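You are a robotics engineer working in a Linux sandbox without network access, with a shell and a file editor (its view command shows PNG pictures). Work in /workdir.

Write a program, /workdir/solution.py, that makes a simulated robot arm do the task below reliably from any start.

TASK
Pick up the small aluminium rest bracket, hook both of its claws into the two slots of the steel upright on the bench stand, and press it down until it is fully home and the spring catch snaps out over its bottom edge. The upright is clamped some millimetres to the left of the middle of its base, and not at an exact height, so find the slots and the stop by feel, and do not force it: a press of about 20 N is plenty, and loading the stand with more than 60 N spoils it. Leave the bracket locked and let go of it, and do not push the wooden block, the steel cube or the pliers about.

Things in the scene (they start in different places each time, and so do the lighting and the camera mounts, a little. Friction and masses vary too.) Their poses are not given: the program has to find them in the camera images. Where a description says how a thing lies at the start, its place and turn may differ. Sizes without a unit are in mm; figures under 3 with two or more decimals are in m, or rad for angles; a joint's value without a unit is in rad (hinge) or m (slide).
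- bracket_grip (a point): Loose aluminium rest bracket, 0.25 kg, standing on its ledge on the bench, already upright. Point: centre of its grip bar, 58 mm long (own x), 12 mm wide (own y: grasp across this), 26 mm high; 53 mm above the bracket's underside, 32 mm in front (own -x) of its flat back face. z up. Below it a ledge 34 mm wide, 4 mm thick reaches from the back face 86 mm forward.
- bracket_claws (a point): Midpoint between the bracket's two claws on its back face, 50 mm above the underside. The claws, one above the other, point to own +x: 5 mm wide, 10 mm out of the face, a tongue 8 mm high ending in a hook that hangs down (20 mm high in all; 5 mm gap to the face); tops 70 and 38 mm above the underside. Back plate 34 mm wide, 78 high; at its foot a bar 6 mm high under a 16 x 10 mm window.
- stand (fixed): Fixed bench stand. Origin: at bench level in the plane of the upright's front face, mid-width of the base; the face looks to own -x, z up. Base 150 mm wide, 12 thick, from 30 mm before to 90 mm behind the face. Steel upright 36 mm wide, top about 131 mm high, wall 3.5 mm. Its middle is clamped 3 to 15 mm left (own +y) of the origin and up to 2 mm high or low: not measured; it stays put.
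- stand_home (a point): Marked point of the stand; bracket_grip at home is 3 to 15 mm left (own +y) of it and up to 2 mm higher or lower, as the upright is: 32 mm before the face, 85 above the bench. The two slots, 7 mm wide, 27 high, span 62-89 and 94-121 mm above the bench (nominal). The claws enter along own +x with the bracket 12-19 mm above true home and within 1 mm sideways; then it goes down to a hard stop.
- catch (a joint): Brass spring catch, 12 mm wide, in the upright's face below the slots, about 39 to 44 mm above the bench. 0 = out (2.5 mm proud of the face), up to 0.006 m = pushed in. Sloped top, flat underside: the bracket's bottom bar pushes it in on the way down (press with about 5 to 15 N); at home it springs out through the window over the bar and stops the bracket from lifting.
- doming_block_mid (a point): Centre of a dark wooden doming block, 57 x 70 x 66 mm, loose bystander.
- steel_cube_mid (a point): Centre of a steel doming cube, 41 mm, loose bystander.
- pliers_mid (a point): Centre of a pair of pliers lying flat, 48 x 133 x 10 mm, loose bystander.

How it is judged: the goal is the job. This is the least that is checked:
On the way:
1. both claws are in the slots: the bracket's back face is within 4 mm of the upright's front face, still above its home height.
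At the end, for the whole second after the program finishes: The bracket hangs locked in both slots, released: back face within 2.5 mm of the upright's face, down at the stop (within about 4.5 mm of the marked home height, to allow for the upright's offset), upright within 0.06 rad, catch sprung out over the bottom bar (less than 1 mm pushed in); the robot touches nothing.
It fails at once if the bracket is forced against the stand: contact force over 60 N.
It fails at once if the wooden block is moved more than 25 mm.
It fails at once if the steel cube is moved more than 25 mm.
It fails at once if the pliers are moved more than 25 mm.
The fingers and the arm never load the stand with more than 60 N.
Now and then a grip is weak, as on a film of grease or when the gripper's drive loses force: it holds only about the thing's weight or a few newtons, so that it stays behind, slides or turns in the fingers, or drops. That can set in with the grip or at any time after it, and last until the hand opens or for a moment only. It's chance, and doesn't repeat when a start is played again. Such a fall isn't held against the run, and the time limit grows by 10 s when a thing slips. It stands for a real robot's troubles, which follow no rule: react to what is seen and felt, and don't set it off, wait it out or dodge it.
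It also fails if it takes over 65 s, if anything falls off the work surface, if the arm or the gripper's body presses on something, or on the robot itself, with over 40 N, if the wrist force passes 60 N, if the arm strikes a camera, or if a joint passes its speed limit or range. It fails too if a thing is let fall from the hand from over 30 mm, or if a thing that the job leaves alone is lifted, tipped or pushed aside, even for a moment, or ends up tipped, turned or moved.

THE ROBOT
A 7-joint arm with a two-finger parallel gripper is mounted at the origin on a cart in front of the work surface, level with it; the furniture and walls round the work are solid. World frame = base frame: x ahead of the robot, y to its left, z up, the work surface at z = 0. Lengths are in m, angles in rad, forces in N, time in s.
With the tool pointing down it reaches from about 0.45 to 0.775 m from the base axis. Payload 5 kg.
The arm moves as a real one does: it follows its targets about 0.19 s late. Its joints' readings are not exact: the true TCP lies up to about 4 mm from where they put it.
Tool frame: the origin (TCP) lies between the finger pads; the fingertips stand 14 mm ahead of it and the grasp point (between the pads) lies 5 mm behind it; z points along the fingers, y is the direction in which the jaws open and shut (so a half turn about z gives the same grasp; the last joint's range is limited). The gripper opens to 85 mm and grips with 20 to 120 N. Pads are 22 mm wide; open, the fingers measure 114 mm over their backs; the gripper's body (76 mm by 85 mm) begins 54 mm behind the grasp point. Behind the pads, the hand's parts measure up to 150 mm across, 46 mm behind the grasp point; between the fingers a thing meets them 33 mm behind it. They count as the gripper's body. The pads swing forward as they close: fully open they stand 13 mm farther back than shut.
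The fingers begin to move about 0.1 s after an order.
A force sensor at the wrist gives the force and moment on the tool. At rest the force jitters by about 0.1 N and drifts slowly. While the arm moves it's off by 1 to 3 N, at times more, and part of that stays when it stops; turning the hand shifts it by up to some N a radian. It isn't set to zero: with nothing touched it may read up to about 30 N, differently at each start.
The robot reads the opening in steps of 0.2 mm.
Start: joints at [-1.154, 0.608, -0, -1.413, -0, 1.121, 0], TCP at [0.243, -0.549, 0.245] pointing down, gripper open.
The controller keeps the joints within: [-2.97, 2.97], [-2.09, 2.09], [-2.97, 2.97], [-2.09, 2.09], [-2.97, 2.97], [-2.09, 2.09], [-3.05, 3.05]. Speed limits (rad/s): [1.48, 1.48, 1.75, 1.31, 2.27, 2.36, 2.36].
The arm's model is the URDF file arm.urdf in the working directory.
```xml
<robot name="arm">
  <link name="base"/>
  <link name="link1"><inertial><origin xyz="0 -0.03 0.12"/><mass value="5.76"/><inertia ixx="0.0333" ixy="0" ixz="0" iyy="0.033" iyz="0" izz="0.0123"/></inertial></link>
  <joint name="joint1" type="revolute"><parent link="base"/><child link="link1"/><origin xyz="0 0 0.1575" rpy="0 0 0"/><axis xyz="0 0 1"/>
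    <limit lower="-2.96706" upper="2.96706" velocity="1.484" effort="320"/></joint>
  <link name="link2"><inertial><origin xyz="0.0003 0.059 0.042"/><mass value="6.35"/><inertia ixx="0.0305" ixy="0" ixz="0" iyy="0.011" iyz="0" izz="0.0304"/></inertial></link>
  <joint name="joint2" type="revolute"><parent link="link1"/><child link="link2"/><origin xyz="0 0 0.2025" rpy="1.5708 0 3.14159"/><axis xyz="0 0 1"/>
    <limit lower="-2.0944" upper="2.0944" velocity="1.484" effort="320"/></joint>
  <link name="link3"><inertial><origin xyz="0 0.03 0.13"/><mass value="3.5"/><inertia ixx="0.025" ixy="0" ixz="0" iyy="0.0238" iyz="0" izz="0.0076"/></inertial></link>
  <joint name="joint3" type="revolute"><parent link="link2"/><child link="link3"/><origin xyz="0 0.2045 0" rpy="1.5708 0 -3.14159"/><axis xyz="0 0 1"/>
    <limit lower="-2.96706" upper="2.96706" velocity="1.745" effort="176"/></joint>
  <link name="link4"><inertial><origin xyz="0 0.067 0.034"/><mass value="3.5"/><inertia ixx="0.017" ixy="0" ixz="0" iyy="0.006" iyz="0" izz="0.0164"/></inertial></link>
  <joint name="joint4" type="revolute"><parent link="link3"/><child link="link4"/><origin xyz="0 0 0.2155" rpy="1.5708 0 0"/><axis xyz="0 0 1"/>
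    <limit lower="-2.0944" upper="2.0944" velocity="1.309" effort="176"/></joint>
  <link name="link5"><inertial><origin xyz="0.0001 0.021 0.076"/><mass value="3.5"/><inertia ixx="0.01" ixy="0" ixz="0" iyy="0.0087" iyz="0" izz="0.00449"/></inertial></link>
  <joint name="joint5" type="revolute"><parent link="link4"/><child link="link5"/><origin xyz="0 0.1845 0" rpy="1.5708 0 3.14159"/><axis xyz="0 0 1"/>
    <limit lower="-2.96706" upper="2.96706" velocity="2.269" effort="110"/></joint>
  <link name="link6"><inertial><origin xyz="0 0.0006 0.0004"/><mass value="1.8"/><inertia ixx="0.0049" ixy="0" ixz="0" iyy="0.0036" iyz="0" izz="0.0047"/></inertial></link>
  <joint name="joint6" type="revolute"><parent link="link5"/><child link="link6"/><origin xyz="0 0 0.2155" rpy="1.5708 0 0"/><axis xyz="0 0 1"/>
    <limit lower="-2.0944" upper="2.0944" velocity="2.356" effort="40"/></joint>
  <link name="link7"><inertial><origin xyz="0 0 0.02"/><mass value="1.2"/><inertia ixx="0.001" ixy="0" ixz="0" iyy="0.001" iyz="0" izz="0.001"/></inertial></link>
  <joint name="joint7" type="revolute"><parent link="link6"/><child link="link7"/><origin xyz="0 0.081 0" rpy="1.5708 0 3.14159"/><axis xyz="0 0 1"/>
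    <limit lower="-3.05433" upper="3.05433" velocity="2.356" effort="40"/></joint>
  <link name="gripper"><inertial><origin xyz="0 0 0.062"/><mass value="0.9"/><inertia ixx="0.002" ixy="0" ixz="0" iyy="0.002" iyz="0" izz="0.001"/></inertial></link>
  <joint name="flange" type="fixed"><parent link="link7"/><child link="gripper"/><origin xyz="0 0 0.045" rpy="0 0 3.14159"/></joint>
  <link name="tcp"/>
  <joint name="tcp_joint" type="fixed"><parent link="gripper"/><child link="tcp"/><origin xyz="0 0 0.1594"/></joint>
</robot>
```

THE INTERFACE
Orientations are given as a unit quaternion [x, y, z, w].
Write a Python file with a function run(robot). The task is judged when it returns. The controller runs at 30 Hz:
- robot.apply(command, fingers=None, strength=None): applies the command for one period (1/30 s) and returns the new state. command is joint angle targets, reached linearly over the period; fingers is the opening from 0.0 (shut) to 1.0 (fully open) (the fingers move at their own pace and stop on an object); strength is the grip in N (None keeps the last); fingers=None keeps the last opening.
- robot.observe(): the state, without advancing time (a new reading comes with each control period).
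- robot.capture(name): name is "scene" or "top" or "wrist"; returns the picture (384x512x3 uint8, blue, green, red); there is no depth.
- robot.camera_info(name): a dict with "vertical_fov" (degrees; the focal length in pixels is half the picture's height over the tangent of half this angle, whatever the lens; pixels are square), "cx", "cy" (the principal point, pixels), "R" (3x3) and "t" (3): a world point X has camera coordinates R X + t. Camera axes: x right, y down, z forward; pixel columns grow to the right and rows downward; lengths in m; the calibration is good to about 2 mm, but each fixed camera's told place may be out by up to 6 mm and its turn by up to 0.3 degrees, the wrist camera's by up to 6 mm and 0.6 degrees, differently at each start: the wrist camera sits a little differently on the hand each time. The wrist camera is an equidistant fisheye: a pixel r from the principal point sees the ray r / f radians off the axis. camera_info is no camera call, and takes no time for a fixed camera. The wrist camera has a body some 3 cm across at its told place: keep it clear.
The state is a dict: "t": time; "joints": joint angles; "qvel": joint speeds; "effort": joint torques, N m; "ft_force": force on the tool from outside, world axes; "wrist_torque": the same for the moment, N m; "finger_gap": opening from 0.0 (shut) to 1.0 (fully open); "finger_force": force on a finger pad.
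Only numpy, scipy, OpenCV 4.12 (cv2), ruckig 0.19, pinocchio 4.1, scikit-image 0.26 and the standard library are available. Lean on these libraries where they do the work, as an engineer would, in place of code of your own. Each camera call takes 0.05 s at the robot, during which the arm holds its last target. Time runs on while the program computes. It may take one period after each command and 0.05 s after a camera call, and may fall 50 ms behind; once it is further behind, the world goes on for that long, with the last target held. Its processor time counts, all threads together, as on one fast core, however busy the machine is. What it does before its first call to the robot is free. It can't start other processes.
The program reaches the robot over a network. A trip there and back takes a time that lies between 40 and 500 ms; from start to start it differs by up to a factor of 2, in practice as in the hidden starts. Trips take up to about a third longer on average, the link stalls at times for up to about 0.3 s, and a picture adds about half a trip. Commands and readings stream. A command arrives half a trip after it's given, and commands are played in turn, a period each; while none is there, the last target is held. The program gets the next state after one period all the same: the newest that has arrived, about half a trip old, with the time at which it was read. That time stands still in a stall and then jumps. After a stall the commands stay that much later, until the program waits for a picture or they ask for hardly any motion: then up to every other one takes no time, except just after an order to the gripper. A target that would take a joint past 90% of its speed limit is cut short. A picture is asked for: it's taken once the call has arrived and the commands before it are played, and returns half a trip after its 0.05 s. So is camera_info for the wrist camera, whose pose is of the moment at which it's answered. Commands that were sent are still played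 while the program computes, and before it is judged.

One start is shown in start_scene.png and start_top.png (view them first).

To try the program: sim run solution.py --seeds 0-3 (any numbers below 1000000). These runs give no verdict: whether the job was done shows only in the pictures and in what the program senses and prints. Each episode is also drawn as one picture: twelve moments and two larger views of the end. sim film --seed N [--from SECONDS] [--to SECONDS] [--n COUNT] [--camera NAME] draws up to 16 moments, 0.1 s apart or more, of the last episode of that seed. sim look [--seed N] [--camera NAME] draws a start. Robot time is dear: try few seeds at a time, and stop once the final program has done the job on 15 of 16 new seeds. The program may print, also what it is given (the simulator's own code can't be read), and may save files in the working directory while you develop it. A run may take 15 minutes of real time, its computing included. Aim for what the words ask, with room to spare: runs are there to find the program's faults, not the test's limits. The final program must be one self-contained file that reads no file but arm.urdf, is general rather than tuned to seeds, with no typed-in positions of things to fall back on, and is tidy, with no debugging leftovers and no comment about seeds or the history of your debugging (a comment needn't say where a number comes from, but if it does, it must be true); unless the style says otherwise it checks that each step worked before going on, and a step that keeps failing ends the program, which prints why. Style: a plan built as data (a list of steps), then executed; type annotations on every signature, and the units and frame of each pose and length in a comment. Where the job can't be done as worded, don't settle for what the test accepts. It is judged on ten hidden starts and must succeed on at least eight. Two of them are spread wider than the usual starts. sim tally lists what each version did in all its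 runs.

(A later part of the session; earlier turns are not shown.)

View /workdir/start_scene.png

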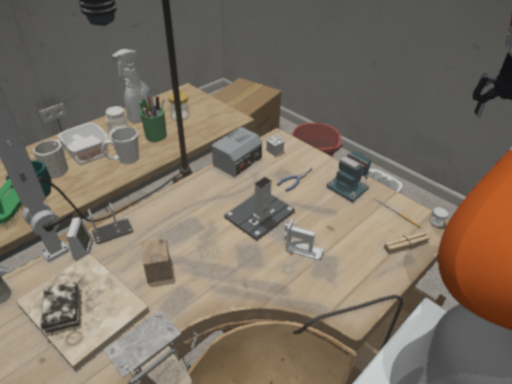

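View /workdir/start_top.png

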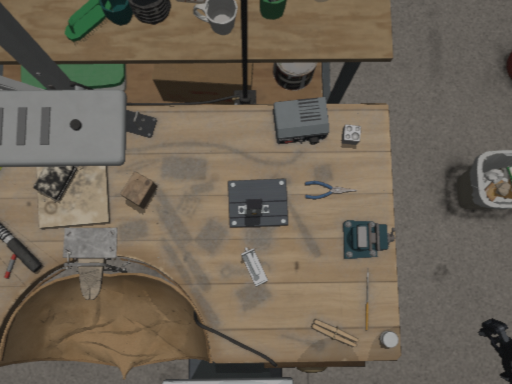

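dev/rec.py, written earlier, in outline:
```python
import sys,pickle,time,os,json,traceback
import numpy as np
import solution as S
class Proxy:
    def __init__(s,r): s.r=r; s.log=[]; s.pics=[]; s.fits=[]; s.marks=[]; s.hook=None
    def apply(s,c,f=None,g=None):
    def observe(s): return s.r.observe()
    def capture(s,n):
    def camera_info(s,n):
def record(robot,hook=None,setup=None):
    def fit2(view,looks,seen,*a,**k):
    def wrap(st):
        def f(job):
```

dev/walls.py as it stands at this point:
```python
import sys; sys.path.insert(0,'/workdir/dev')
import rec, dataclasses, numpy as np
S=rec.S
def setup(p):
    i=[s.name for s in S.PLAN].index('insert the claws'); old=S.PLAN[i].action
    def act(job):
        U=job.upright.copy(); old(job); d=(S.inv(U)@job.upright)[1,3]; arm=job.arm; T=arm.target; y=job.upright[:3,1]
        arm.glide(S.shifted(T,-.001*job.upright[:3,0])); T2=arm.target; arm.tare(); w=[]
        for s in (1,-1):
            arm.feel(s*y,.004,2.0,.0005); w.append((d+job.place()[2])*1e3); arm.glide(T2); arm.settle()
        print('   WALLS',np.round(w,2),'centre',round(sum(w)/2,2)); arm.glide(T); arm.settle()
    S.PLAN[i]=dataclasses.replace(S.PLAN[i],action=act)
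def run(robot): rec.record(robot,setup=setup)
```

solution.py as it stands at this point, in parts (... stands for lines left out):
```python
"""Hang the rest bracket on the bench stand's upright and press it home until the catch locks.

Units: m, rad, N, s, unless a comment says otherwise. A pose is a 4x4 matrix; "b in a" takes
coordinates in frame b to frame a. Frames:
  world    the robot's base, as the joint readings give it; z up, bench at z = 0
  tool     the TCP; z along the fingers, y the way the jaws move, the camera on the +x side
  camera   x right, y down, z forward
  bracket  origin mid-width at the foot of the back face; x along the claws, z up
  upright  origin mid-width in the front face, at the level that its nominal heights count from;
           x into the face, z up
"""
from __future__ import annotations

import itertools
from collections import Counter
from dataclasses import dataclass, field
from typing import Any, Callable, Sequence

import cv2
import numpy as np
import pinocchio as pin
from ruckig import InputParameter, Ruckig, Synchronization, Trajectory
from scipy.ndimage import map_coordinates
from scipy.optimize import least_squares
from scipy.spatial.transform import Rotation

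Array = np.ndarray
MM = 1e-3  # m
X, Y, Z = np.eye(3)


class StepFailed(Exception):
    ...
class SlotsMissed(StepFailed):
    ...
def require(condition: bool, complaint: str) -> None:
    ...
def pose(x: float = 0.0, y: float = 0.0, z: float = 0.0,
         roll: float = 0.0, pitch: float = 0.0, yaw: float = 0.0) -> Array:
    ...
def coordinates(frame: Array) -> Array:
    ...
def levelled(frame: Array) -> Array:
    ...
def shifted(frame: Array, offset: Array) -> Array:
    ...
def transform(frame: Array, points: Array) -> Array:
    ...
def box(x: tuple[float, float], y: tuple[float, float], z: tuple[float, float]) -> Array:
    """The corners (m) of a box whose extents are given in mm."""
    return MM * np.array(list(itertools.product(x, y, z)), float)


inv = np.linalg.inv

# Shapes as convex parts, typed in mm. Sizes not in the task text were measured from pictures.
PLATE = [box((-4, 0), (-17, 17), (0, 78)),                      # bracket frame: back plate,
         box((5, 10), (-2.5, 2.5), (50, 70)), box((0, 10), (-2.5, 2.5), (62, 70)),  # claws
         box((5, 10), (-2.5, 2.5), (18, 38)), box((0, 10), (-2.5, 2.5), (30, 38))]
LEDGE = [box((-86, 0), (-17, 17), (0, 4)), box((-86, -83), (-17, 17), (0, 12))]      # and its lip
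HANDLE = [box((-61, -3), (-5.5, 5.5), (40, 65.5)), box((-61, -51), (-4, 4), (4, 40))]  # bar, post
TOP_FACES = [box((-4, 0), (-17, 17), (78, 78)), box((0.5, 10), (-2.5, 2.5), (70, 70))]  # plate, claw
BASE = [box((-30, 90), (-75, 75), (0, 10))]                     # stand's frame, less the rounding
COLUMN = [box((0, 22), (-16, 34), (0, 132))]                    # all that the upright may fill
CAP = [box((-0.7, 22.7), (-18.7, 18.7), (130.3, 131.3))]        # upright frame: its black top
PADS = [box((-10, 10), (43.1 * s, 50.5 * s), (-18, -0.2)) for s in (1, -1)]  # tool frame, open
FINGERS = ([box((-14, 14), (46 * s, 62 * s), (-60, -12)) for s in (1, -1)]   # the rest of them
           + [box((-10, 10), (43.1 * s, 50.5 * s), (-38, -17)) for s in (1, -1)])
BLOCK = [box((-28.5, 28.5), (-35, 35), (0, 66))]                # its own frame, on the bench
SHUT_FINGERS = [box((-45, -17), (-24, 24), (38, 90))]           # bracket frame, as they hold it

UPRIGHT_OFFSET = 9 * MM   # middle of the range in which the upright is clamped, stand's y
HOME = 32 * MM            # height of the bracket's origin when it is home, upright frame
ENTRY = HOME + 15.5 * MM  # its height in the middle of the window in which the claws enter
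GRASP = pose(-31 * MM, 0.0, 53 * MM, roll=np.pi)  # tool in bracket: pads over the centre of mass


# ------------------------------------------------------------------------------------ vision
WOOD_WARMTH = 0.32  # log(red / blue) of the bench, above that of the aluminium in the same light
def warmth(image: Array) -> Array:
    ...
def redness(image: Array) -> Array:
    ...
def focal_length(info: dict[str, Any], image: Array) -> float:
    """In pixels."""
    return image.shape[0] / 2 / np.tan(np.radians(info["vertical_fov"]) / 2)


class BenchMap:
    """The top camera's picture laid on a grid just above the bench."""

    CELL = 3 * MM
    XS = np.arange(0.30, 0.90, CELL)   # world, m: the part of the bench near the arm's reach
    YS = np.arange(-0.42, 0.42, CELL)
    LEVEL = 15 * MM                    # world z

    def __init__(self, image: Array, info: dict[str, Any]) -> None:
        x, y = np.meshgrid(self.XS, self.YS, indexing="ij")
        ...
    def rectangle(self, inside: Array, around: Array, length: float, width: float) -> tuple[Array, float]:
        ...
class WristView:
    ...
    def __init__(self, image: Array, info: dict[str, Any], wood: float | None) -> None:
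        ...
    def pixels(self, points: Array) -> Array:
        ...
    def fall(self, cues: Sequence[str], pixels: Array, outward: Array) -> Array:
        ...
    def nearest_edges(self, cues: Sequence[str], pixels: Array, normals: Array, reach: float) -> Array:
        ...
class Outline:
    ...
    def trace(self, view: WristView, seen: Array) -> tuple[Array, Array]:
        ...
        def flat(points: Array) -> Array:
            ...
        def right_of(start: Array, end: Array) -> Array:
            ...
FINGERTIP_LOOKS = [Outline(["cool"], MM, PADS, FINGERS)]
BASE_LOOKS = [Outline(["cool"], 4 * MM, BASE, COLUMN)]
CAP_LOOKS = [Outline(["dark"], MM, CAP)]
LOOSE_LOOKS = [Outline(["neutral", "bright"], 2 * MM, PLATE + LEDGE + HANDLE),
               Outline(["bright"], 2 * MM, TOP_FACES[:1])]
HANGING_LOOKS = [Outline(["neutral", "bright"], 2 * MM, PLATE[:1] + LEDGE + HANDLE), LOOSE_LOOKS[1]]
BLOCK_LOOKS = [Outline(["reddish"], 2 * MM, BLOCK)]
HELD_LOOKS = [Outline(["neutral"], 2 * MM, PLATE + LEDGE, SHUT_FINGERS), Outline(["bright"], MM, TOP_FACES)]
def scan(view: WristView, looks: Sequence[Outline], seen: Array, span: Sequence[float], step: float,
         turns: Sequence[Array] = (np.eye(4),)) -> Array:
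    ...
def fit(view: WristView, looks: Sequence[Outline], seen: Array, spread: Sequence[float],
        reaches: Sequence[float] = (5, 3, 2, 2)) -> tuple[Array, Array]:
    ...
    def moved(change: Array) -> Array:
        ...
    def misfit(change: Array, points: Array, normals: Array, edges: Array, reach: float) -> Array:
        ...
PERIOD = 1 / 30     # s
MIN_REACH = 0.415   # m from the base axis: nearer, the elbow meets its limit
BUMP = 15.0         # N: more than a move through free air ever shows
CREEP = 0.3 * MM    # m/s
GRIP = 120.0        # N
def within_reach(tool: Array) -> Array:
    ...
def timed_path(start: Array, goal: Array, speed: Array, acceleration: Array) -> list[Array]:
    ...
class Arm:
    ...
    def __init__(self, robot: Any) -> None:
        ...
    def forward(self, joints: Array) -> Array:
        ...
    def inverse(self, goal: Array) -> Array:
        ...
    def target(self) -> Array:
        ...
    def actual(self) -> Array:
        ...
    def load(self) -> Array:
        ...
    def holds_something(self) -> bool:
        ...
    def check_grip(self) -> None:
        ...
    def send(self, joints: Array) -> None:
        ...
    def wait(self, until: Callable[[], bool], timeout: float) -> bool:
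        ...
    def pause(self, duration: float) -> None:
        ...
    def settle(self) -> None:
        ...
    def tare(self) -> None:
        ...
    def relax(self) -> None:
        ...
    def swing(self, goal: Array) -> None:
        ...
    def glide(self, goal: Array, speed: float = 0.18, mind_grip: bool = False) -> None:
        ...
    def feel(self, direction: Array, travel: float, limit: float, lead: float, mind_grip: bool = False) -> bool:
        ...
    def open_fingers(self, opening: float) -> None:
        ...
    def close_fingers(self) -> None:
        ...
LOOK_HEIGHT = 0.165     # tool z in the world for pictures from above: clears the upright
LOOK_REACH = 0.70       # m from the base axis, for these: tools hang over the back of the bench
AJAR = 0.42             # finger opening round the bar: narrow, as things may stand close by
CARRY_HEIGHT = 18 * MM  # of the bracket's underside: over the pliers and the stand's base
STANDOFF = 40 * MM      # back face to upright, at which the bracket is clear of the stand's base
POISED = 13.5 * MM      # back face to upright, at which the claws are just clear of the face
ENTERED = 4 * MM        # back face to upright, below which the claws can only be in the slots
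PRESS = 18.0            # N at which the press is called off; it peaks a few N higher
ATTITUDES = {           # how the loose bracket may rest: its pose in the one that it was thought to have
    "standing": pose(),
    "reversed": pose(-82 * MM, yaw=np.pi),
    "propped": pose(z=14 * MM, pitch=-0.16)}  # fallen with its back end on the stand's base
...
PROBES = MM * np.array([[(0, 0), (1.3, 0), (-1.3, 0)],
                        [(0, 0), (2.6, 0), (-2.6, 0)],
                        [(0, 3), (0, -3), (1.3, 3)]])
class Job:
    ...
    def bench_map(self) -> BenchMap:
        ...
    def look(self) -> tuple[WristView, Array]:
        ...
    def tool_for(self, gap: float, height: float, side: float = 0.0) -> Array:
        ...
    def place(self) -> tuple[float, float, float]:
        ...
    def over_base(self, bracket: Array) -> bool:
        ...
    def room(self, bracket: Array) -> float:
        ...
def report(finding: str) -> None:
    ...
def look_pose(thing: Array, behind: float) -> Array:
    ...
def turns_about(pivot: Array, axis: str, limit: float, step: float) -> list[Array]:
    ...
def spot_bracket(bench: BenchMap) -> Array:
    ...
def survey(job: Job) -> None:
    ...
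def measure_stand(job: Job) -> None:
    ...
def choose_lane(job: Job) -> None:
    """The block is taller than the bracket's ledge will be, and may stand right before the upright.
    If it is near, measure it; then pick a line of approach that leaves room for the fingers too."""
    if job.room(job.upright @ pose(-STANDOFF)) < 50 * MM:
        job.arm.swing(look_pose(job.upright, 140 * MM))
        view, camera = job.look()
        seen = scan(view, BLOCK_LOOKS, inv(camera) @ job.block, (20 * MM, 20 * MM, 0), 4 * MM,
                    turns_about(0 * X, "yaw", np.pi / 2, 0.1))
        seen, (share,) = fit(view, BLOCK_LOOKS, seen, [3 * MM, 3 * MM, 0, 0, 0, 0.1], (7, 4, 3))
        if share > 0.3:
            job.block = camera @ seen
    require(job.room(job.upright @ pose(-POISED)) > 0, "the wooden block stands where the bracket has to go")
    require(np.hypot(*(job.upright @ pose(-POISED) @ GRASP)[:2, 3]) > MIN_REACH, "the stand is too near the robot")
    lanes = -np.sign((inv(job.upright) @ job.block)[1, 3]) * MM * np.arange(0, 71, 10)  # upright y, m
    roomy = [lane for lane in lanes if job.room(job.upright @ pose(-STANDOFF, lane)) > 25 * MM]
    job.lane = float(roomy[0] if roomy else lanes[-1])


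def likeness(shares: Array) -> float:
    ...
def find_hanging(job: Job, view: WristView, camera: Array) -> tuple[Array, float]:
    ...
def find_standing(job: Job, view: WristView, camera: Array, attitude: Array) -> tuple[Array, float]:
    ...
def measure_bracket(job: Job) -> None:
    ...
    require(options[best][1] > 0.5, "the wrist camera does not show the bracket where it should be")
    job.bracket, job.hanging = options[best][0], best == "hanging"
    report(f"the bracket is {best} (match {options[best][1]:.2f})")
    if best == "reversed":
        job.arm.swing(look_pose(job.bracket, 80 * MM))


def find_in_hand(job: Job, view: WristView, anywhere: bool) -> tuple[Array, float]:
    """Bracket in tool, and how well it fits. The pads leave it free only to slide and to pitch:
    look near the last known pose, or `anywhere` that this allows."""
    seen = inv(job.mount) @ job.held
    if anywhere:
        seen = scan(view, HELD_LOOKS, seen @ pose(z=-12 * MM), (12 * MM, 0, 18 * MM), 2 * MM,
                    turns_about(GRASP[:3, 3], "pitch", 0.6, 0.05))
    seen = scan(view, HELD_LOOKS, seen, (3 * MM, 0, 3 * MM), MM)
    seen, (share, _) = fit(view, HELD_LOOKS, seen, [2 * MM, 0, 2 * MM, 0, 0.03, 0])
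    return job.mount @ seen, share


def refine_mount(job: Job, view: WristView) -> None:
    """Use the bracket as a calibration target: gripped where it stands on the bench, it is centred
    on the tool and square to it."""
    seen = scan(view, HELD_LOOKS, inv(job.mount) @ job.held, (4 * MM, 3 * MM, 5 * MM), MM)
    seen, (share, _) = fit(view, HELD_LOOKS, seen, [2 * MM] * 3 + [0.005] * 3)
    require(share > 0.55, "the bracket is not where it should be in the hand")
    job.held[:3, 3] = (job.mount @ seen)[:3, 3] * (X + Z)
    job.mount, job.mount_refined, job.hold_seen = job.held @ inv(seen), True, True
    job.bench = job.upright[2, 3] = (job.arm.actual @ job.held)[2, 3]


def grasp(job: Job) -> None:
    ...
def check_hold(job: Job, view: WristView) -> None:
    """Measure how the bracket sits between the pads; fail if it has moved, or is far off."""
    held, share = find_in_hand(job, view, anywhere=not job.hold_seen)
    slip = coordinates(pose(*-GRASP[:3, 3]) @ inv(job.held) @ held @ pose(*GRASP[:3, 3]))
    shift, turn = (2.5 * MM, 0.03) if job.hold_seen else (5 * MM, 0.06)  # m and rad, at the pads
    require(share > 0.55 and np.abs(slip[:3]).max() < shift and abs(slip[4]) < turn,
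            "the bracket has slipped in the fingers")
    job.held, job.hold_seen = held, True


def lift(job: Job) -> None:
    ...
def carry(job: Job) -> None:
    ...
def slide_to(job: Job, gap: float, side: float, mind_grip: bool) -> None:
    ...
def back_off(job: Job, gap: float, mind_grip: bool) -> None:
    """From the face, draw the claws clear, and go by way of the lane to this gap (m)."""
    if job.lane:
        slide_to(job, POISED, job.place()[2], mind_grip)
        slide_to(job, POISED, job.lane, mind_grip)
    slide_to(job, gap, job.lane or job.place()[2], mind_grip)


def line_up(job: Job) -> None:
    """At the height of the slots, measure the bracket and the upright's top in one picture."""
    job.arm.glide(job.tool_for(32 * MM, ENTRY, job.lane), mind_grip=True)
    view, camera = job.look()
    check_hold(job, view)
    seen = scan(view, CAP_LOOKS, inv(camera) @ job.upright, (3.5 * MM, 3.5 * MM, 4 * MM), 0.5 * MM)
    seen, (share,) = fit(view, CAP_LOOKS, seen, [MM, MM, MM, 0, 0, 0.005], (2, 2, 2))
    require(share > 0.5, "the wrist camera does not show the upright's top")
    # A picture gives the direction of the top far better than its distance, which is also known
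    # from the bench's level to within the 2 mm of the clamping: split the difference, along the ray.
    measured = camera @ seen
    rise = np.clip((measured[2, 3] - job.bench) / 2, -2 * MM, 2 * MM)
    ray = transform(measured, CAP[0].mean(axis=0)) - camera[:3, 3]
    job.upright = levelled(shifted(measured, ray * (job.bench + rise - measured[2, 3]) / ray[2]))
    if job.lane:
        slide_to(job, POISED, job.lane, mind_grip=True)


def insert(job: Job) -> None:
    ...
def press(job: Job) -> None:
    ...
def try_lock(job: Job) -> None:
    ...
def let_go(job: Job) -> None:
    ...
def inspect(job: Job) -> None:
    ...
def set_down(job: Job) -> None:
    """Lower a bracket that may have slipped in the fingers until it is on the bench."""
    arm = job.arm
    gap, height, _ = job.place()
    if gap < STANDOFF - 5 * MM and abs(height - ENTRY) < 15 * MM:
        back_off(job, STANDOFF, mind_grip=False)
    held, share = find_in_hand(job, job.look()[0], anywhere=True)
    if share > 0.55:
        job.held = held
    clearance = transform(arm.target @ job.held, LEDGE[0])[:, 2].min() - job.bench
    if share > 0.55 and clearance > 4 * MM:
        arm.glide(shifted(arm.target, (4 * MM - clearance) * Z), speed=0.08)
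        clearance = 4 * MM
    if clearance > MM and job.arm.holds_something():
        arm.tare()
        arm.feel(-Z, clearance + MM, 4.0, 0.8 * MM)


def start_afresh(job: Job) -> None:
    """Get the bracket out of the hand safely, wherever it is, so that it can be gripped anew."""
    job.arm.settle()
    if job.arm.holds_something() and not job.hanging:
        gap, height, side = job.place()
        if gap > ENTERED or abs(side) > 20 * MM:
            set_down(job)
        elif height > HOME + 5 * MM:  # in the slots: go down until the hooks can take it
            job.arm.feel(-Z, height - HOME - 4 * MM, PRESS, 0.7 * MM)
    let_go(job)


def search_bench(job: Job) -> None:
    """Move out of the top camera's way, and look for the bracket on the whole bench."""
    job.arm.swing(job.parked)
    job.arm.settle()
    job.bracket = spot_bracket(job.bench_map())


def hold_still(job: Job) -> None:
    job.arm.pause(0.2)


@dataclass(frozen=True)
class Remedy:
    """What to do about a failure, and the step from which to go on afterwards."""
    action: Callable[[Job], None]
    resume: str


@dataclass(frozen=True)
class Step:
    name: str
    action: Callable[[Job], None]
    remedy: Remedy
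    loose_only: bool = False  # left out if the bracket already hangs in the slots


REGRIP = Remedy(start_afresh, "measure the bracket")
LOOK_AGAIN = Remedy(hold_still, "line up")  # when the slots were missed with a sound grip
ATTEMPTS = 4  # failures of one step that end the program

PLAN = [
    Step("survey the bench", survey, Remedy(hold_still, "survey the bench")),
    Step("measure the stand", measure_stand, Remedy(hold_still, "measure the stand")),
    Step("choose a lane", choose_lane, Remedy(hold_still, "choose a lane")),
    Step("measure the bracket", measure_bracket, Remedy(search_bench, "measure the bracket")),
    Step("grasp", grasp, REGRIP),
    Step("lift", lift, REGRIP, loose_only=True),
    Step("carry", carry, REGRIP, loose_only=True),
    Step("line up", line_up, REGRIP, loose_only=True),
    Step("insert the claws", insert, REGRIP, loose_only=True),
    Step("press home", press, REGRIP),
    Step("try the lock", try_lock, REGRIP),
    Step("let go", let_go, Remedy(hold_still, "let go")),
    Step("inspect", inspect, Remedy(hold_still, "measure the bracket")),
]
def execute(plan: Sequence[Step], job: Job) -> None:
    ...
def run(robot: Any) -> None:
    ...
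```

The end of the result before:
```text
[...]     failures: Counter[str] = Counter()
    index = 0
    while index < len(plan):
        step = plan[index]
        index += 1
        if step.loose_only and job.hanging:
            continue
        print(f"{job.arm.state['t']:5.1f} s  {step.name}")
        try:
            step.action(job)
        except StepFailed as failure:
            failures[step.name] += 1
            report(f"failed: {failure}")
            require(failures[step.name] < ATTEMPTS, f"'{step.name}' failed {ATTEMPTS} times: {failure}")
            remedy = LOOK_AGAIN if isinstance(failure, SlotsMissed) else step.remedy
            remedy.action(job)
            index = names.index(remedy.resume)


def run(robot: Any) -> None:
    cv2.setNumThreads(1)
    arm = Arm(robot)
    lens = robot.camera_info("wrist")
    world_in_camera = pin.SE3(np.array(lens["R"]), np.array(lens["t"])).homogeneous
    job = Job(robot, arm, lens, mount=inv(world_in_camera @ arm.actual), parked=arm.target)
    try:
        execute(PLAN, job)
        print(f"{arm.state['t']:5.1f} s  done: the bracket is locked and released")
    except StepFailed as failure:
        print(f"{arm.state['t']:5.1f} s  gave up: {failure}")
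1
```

```bash
cd /workdir; python3 - <<'EOF'
s=open('solution.py').read()
def rep(a,b):
    global s
    assert s.count(a)>=1,a
    s=s.replace(a,b)
def between(a,b,new):
    global s
    i=s.index(a); j=s.index(b,i); s=s[:i]+new+s[j:]
rep("from scipy.spatial.transform import Rotation\n","")
rep("  bracket  origin mid-width","  stand    origin at bench level in the plane of the upright's face, mid-width of the base;\n           x into the face, z up\n  bracket  origin mid-width")
rep("""  upright  origin mid-width in the front face, at the level that its nominal heights count from;
           x into the face, z up
""","""  upright  the stand's frame, moved sideways and up by as much as the upright is clamped off it
The cameras give first guesses; the slots, the stop and the lock are confirmed by the wrist force.
""")
between("# Shapes as convex parts","UPRIGHT_OFFSET =",'''# Shapes as convex parts, typed in mm. Sizes not in the task text were taken from pictures.
# Bracket frame: back plate and claws; ledge and lip; grip bar and post; tops of plate and claw.
PLATE = [box((-4, 0), (-17, 17), (0, 78)),
         box((5, 10), (-2.5, 2.5), (50, 70)), box((0, 10), (-2.5, 2.5), (62, 70)),
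         box((5, 10), (-2.5, 2.5), (18, 38)), box((0, 10), (-2.5, 2.5), (30, 38))]
LEDGE = [box((-86, 0), (-17, 17), (0, 4)), box((-86, -83), (-17, 17), (0, 12))]
HANDLE = [box((-61, -3), (-5.5, 5.5), (40, 65.5)), box((-61, -51), (-4, 4), (4, 40))]
TOP_FACES = [box((-4, 0), (-17, 17), (78, 78)), box((0.5, 10), (-2.5, 2.5), (70, 70))]
SHUT_FINGERS = [box((-45, -17), (-24, 24), (38, 90))]     # bracket frame, as they hold it
BASE = [box((-30, 90), (-75, 75), (0, 10))]               # stand frame, up to its rounded edge
COLUMN = [box((0, 22), (-16, 34), (0, 132))]              # stand frame: wherever the upright may be
CAP = [box((-0.7, 22.7), (-18.7, 18.7), (130.3, 131.3))]  # upright frame: its black top
BLOCK = [box((-28.5, 28.5), (-35, 35), (0, 66))]          # own frame: origin under its centre
# Tool frame, fully open: the ends of the pads, and the rest of the fingers.
PADS = [box((-10, 10), (43.1 * s, 50.5 * s), (-18, -0.2)) for s in (1, -1)]
FINGERS = ([box((-14, 14), (46 * s, 62 * s), (-60, -12)) for s in (1, -1)]
           + [box((-10, 10), (43.1 * s, 50.5 * s), (-38, -17)) for s in (1, -1)])

''')
rep("    CELL = 3 * MM\n","    CELL = 3 * MM                      # grid spacing\n")
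between("def find_in_hand(","def refine_mount(",'''def find_in_hand(job: Job, view: WristView) -> tuple[Array, float]:
    """Bracket in tool, and how well it fits. The pads leave it free only to slide and to pitch:
    look near the last known pose and, unless it is plainly there, anywhere that this allows."""
    def near(guess: Array) -> tuple[Array, float]:
        seen = scan(view, HELD_LOOKS, guess, (3 * MM, 0, 3 * MM), MM)
        seen, (share, _) = fit(view, HELD_LOOKS, seen, [2 * MM, 0, 2 * MM, 0, 0.03, 0])
        return job.mount @ seen, share

    known = inv(job.mount) @ job.held  # bracket in camera
    unmoved = near(known)
    if unmoved[1] > 0.8:
        return unmoved
    moved = near(scan(view, HELD_LOOKS, known @ pose(z=-12 * MM), (12 * MM, 0, 18 * MM), 2 * MM,
                      turns_about(GRASP[:3, 3], "pitch", 0.6, 0.05)))
    return moved if moved[1] > unmoved[1] else unmoved


''')
rep("find_in_hand(job, view, anywhere=not job.hold_seen)","find_in_hand(job, view)")
rep(", anywhere=True)",")")
rep('require(share > 0.55, "the bracket is not where','require(share > 0.45, "the bracket is not where')
rep("require(share > 0.55 and np.abs(slip","require(share > 0.45 and np.abs(slip")
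between('    require(share > 0.5, "the wrist camera does not show the upright\'s top")\n    # A picture',"    if job.lane:\n        slide_to(job, POISED, job.lane, mind_grip=True)",'''    if share > 0.5:
        # A picture gives the top's direction far better than its distance. That is also known from
        # the bench's level, to the 2 mm of the clamping: split the difference, along the ray.
        measured = camera @ seen  # upright in world
        rise = np.clip((measured[2, 3] - job.bench) / 2, -2 * MM, 2 * MM)
        ray = transform(measured, CAP[0].mean(axis=0)) - camera[:3, 3]
        job.upright = levelled(shifted(measured, ray * (job.bench + rise - measured[2, 3]) / ray[2]))
    else:
        report("the upright's top is unclear here; feeling from the earlier measurement")
''')
rep("job.room(job.upright @ pose(-POISED)) > 0,","job.room(job.upright @ pose(-POISED)) > MM,")
rep('''    gap, height, _ = job.place()
    if gap < STANDOFF - 5 * MM and abs(height - ENTRY) < 15 * MM:''','''    gap, height, side = job.place()
    if gap < STANDOFF - 5 * MM and abs(height - ENTRY) < 15 * MM and abs(side) < 80 * MM:''')
between("def start_afresh(","def search_bench(",'''def hook_on(job: Job) -> bool:
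    """With the claws in the slots, go down until the hooks can bear the bracket. If something
    stops that, a tug away from the face tells whether they have caught all the same."""
    drop = job.place()[1] - (HOME + 4 * MM)
    blocked = drop > MM and job.arm.feel(-Z, drop, PRESS, 0.7 * MM)
    return not blocked or job.arm.feel(-job.upright[:3, 0], ENTERED, 8.0, MM)


def start_afresh(job: Job) -> None:
    """Get the bracket out of the hand safely, wherever it is, so that it can be gripped anew."""
    job.arm.settle()
    if job.arm.holds_something() and not job.hanging:
        gap, _, side = job.place()
        in_slots = abs(gap) < ENTERED and abs(side) < 20 * MM
        if not (in_slots and hook_on(job)):
            set_down(job)
    let_go(job)


''')
rep("in_slots = abs(gap) < ENTERED","in_slots = -10 * MM < gap < ENTERED")
rep('''    require(np.hypot(*(job.upright @ pose(-POISED) @ GRASP)[:2, 3]) > MIN_REACH, "the stand is too near the robot")''','''    require(np.hypot(*(job.upright @ pose(-POISED) @ GRASP)[:2, 3]) > MIN_REACH,
            "the stand is too near the robot")''')
open('solution.py','w').write(s)
EOF
cat > dev/inj.py <<'EOF'
import sys; sys.path.insert(0,'/workdir/dev')
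import rec, dataclasses, numpy as np
S=rec.S
def after(name,f,times=99):
    i=[s.name for s in S.PLAN].index(name); old=S.PLAN[i].action; n=[0]
    def act(job):
        old(job); n[0]+=1
        if n[0]<=times: f(job)
    S.PLAN[i]=dataclasses.replace(S.PLAN[i],action=act)
def bias(p):
    def f(job): job.upright=job.upright@S.pose(0,.0026,0)
    after('line up',f)
    def g(job): job.bracket=job.bracket@S.pose(-.082,yaw=np.pi)
    S.LOOK_REACH=.62
def jam(p):
    def f(job): job.arm.glide(S.shifted(job.arm.target,-.003*job.upright[:3,0])); job.arm.settle()
    after('insert the claws',f,1)
def lost(p):
    def f(job):
        job.bracket=job.bracket@S.pose(0,.12); 
    after('survey the bench',f,1)
def flip(p):
    def g(job): job.bracket=job.bracket@S.pose(-.082,yaw=np.pi)
    after('survey the bench',g,1)
EOF
for n in bias jam lost flip; do printf "import sys; sys.path.insert(0,'/workdir/dev')\nimport rec,inj\ndef run(robot): rec.record(robot,setup=inj.$n)\n" > dev/i_$n.py; done
sim run dev/i_bias.py --seeds 30 > dev/o1.txt & sim run dev/i_jam.py --seeds 60 > dev/o2.txt & sim run dev/i_lost.py --seeds 81 > dev/o3.txt & sim run dev/i_flip.py --seeds 68 > dev/o4.txt & wait; cat dev/o[1-4].txt | grep -v "drawn\|^1 run"; sed -n 290,460p solution.py
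```

```text
seed 30: ran (38.96 s, 1.03 s of it while the program computed)
  peaks (forces smoothed over 0.04 s; joint_speed as a share of its limit): {'wrist_N': 21.14, 'joint_speed': 0.7}
  printed:
      0.0 s  survey the bench
      0.0 s  measure the stand
      3.0 s  choose a lane
      3.0 s  measure the bracket
               the bracket is standing (match 0.75)
      4.7 s  grasp
      7.7 s  lift
               failed: the grip has weakened to 37 N
      9.2 s  measure the bracket
               the bracket is standing (match 0.81)
     10.4 s  grasp
     13.5 s  lift
     14.4 s  carry
     16.3 s  line up
     17.5 s  insert the claws
               the claws went in -1.3 mm sideways from where the camera put the slots
     26.2 s  press home
               the stop was felt +1.0 mm from where it was expected
     31.8 s  try the lock
               the catch held against the pull after 1.6 mm
     34.3 s  let go
     36.0 s  inspect
     37.4 s  done: the bracket is locked and released
    fits [0.86, 1.0, 0.99, 0.8, 0.5, 0.92, 0.91, 0.88, 0.9, 0.88, 0.88, 0.96, 0.88]
    /workdir/dev/logs/1799223916.71.pkl
seed 60: ran (42.21 s, 1.59 s of it while the program computed)
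  peaks (forces smoothed over 0.04 s; joint_speed as a share of its limit): {'wrist_N': 23.82, 'joint_speed': 0.7}
  printed:
      0.0 s  survey the bench
      0.0 s  measure the stand
      2.6 s  choose a lane
      2.6 s  measure the bracket
               the bracket is standing (match 0.83)
      4.4 s  grasp
      7.3 s  lift
      8.4 s  carry
     12.1 s  line up
     13.3 s  insert the claws
               the claws went in +0.1 mm sideways from where the camera put the slots
     18.0 s  press home
               failed: the bracket jammed 10 mm above home
     26.6 s  measure the bracket
               the bracket is hanging (match 0.79)
     27.8 s  grasp
     30.9 s  press home
               failed: the grip has weakened to 95 N
     32.0 s  measure the bracket
               the bracket is hanging (match 0.78)
     33.1 s  grasp
     36.1 s  press home
               the stop was felt +6.5 mm from where it was expected
     36.5 s  try the lock
               the catch held against the pull after 1.7 mm
     38.6 s  let go
     39.6 s  inspect
     40.7 s  done: the bracket is locked and released
    fits [0.75, 1.0, 0.98, 0.84, 0.53, 0.92, 0.95, 0.92, 0.93, 0.8, 0.54, 0.56, 0.82, 0.47, 0.55, 0.81, 0.83]
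    /workdir/dev/logs/1799223923.29.pkl
seed 81: ran (34.64 s, 1.36 s of it while the program computed)
  peaks (forces smoothed over 0.04 s; joint_speed as a share of its limit): {'wrist_N': 21.41, 'joint_speed': 0.7}
  printed:
      0.0 s  survey the bench
      0.0 s  measure the stand
      3.0 s  choose a lane
      3.0 s  measure the bracket
               failed: the wrist camera does not show the bracket where it should be
      7.4 s  measure the bracket
               the bracket is standing (match 0.82)
      9.6 s  grasp
     12.7 s  lift
     13.9 s  carry
     16.2 s  line up
     17.4 s  insert the claws
               the claws went in +0.0 mm sideways from where the camera put the slots
     22.0 s  press home
               the stop was felt +0.1 mm from where it was expected
     27.6 s  try the lock
               the catch held against the pull after 1.6 mm
     30.2 s  let go
     31.9 s  inspect
     33.1 s  done: the bracket is locked and released
    fits [0.89, 1.0, 0.99, 0.22, 0.17, 0.76, 0.45, 0.95, 0.93, 0.94, 0.94, 0.98, 0.86]
    /workdir/dev/logs/1799223912.40.pkl
seed 68: ran (33.98 s, 1.07 s of it while the program computed)
  peaks (forces smoothed over 0.04 s; joint_speed as a share of its limit): {'wrist_N': 24.89, 'joint_speed': 0.7}
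  printed:
      0.0 s  survey the bench
      0.0 s  measure the stand
      3.1 s  choose a lane
      3.1 s  measure the bracket
               the bracket is reversed (match 0.98)
      9.1 s  grasp
     11.8 s  lift
     12.9 s  carry
     15.7 s  line up
     16.8 s  insert the claws
               the claws went in -0.0 mm sideways from where the camera put the slots
     21.3 s  press home
               the stop was felt -2.0 mm from where it was expected
     27.3 s  try the lock
               the catch held against the pull after 1.7 mm
     29.5 s  let go
     31.3 s  inspect
     32.4 s  done: the bracket is locked and released
    fits [0.94, 1.0, 0.99, 0.53, 0.98, 0.93, 0.93, 0.9, 0.92, 0.8, 0.98]
    /workdir/dev/logs/1799223912.43.pkl
        return seen @ pose(*(change * spread))

    def misfit(change: Array, points: Array, normals: Array, edges: Array, reach: float) -> Array:
        error = np.sum((view.pixels(transform(moved(change), points)) - edges) * normals, axis=1)
        return np.r_[error / np.sqrt(1 + (2.5 * error / reach) ** 2), change]  # outliers count little

    change, shares = np.zeros(6), np.zeros(len(looks))
    for reach in reaches:
        matches = []
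        for outline in looks:
            points, normals = outline.trace(view, moved(change))
            pixels = view.pixels(transform(moved(change), points))
            matches.append((points, normals, pixels, view.nearest_edges(outline.cues, pixels, normals, reach)))
        points, normals, pixels, distance = map(np.concatenate, zip(*matches))
        found = np.isfinite(distance)
        if found.sum() < 15:
            return seen, 0 * shares
        shares = np.array([np.sum(np.abs(off) < 1.2) / max(len(off), 1) for *_, off in matches])
        edges = pixels + distance[:, None] * normals
        change = least_squares(misfit, change, args=(points[found], normals[found], edges[found], reach),
                               max_nfev=8).x
    return moved(change), shares


# ------------------------------------------------------------------------------------ motion

PERIOD = 1 / 30     # s
MIN_REACH = 0.415   # m from the base axis: nearer, the elbow meets its limit
BUMP = 15.0         # N: more than a move through free air ever shows
CREEP = 0.3 * MM    # m/s
GRIP = 120.0        # N


def within_reach(tool: Array) -> Array:
    """The tool's world pose, moved straight out from the base axis if it is too near."""
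    stretch = max(1.0, MIN_REACH / np.hypot(*tool[:2, 3]))
    return shifted(tool, (stretch - 1) * tool[:3, 3] * (X + Y))


def timed_path(start: Array, goal: Array, speed: Array, acceleration: Array) -> list[Array]:
    """A straight, jerk-limited path from rest to rest, one point per period."""
    request = InputParameter(len(start))
    request.current_position, request.target_position = list(start), list(goal)
    request.max_velocity, request.max_acceleration = list(speed), list(acceleration)
    request.max_jerk = list(8 * acceleration)
    request.synchronization = Synchronization.Phase
    path = Trajectory(len(start))
    Ruckig(len(start)).calculate(request, path)
    times = np.minimum(np.arange(PERIOD, path.duration + PERIOD, PERIOD), path.duration)
    return [np.array(path.at_time(time)[0]) for time in times]


class Arm:
    """Moves of the tool, and what the arm senses. All poses are tool in world."""

    def __init__(self, robot: Any) -> None:
        self.model = pin.buildModelFromUrdf("arm.urdf")
        self.data = self.model.createData()
        self.tcp = self.model.getFrameId("tcp")
        self.robot = robot
        self.state = robot.observe()
        self.joints = np.array(self.state["joints"])  # last command, rad
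        self.opening = 1.0                            # last order to the fingers
        self.least_grip = 0.0                         # lowest pad force since they closed, N
        self.forces = [np.array(self.state["ft_force"])]  # latest readings, N, world axes
        self.unloaded = self.forces[0]                    # the reading out of contact

    def forward(self, joints: Array) -> Array:
        pin.framesForwardKinematics(self.model, self.data, np.asarray(joints))
        return self.data.oMf[self.tcp].homogeneous.copy()

    def inverse(self, goal: Array) -> Array:
        """Joint angles near the last command; joint 3 stays put, which keeps the elbow up."""
        joints, free = self.joints.copy(), [0, 1, 3, 4, 5, 6]
        for _ in range(60):
            now = self.forward(joints)
            error = np.r_[goal[:3, 3] - now[:3, 3], pin.log3(goal[:3, :3] @ now[:3, :3].T)]
            if np.abs(error).max() < 1e-6:
                break
            jacobian = pin.computeFrameJacobian(self.model, self.data, joints, self.tcp,
                                                pin.LOCAL_WORLD_ALIGNED)
            change = np.linalg.solve(jacobian[:, free], error)
            joints[free] += change * min(1.0, 0.3 / np.abs(change).max())
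        joints[6] = (joints[6] + np.pi) % (2 * np.pi) - np.pi
        if np.abs(error).max() > 1e-4 or np.any(np.abs(joints) > self.model.upperPositionLimit - 0.005):
            raise StepFailed(f"the place {goal[:3, 3].round(3)} is out of reach")
        return joints

    @property
    def target(self) -> Array:
        return self.forward(self.joints)

    @property
    def actual(self) -> Array:
        return self.forward(self.state["joints"])

    def load(self) -> Array:
        """The force on the tool (N, world axes), counted from the last tare."""
        return np.mean(self.forces[-2:], axis=0) - self.unloaded

    def holds_something(self) -> bool:
        return self.opening == 0.0 and self.state["finger_gap"] > 0.05 and self.state["finger_force"] > 1.0

    def check_grip(self) -> None:
        """Fail unless the fingers have held with their full force ever since they closed."""
        require(self.holds_something(), "the bracket has dropped out of the fingers")
        require(self.least_grip > 0.85 * GRIP, f"the grip has weakened to {self.least_grip:.0f} N")

    def send(self, joints: Array) -> None:
        self.joints = joints
        self.state = self.robot.apply(joints, self.opening, GRIP)
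        self.least_grip = min(self.least_grip, self.state["finger_force"])
        self.forces = self.forces[-3:] + [np.array(self.state["ft_force"])]

    def wait(self, until: Callable[[], bool], timeout: float) -> bool:
        """Hold still until the condition is met, for at most `timeout` (s)."""
        for _ in range(round(timeout / PERIOD)):
            self.send(self.joints)
            if until():
                return True
        return False

    def pause(self, duration: float) -> None:
        """Hold still until the readings are `duration` (s) newer."""
        end = self.state["t"] + duration
        self.wait(lambda: self.state["t"] >= end, duration + 1.0)

    def settle(self) -> None:
        """Wait for the arm to catch up with its target, or to rest short of it under a load."""
        overdue = self.state["t"] + 0.6
        self.wait(lambda: np.abs(self.state["joints"] - self.joints).max() < 3e-4
                  or (self.state["t"] > overdue and np.abs(self.state["qvel"]).max() < 0.004), 1.5)

    def tare(self) -> None:
        """Note the force reading at rest and out of contact: its offset changes with each move."""
        self.settle()
        self.pause(0.1)
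        self.unloaded = np.mean(self.forces, axis=0)

    def relax(self) -> None:
        """Take the place where the arm is as its target: it stops, and most of any load goes."""
        self.send(self.inverse(self.actual))

    def swing(self, goal: Array) -> None:
        """A quick move in joint space, for use above everything on the bench."""
        speed = 0.7 * self.model.velocityLimit
        for joints in timed_path(self.joints, self.inverse(goal), speed, 2.5 * speed):
            self.send(joints)

    def glide(self, goal: Array, speed: float = 0.18, mind_grip: bool = False) -> None:
        """A straight move at up to `speed` (m/s), bent only where it would leave the arm's reach.
        Fails on a bump and, if it is to mind the grip, on losing that."""
        goal = within_reach(goal)
        self.inverse(goal)
        start, bump = self.target, BUMP + np.linalg.norm(self.load())
        shift, turn = goal[:3, 3] - start[:3, 3], pin.log3(goal[:3, :3] @ start[:3, :3].T)
        rate = np.array([1 / max(np.linalg.norm(shift) / speed, np.linalg.norm(turn) / 1.2, 1e-3)])  # 1/s
        for (share,) in timed_path(np.zeros(1), np.ones(1), rate, 4 * rate):
            waypoint = shifted(start, share * shift)
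            waypoint[:3, :3] = pin.exp3(share * turn) @ start[:3, :3]
            self.send(self.inverse(within_reach(waypoint)))
            if np.linalg.norm(self.load()) > bump:
                self.relax()
                raise StepFailed("the hand bumped into something")
            if mind_grip:
                self.check_grip()

    def feel(self, direction: Array, travel: float, limit: float, lead: float, mind_grip: bool = False) -> bool:
        """Move slowly along a world direction, for at most `travel` (m), until the force against it is
        `limit` (N); returns whether it came to that. The target is kept within `lead` (m) of the
        last reading, so the stiff arm cannot build up much force however late the readings are;
```

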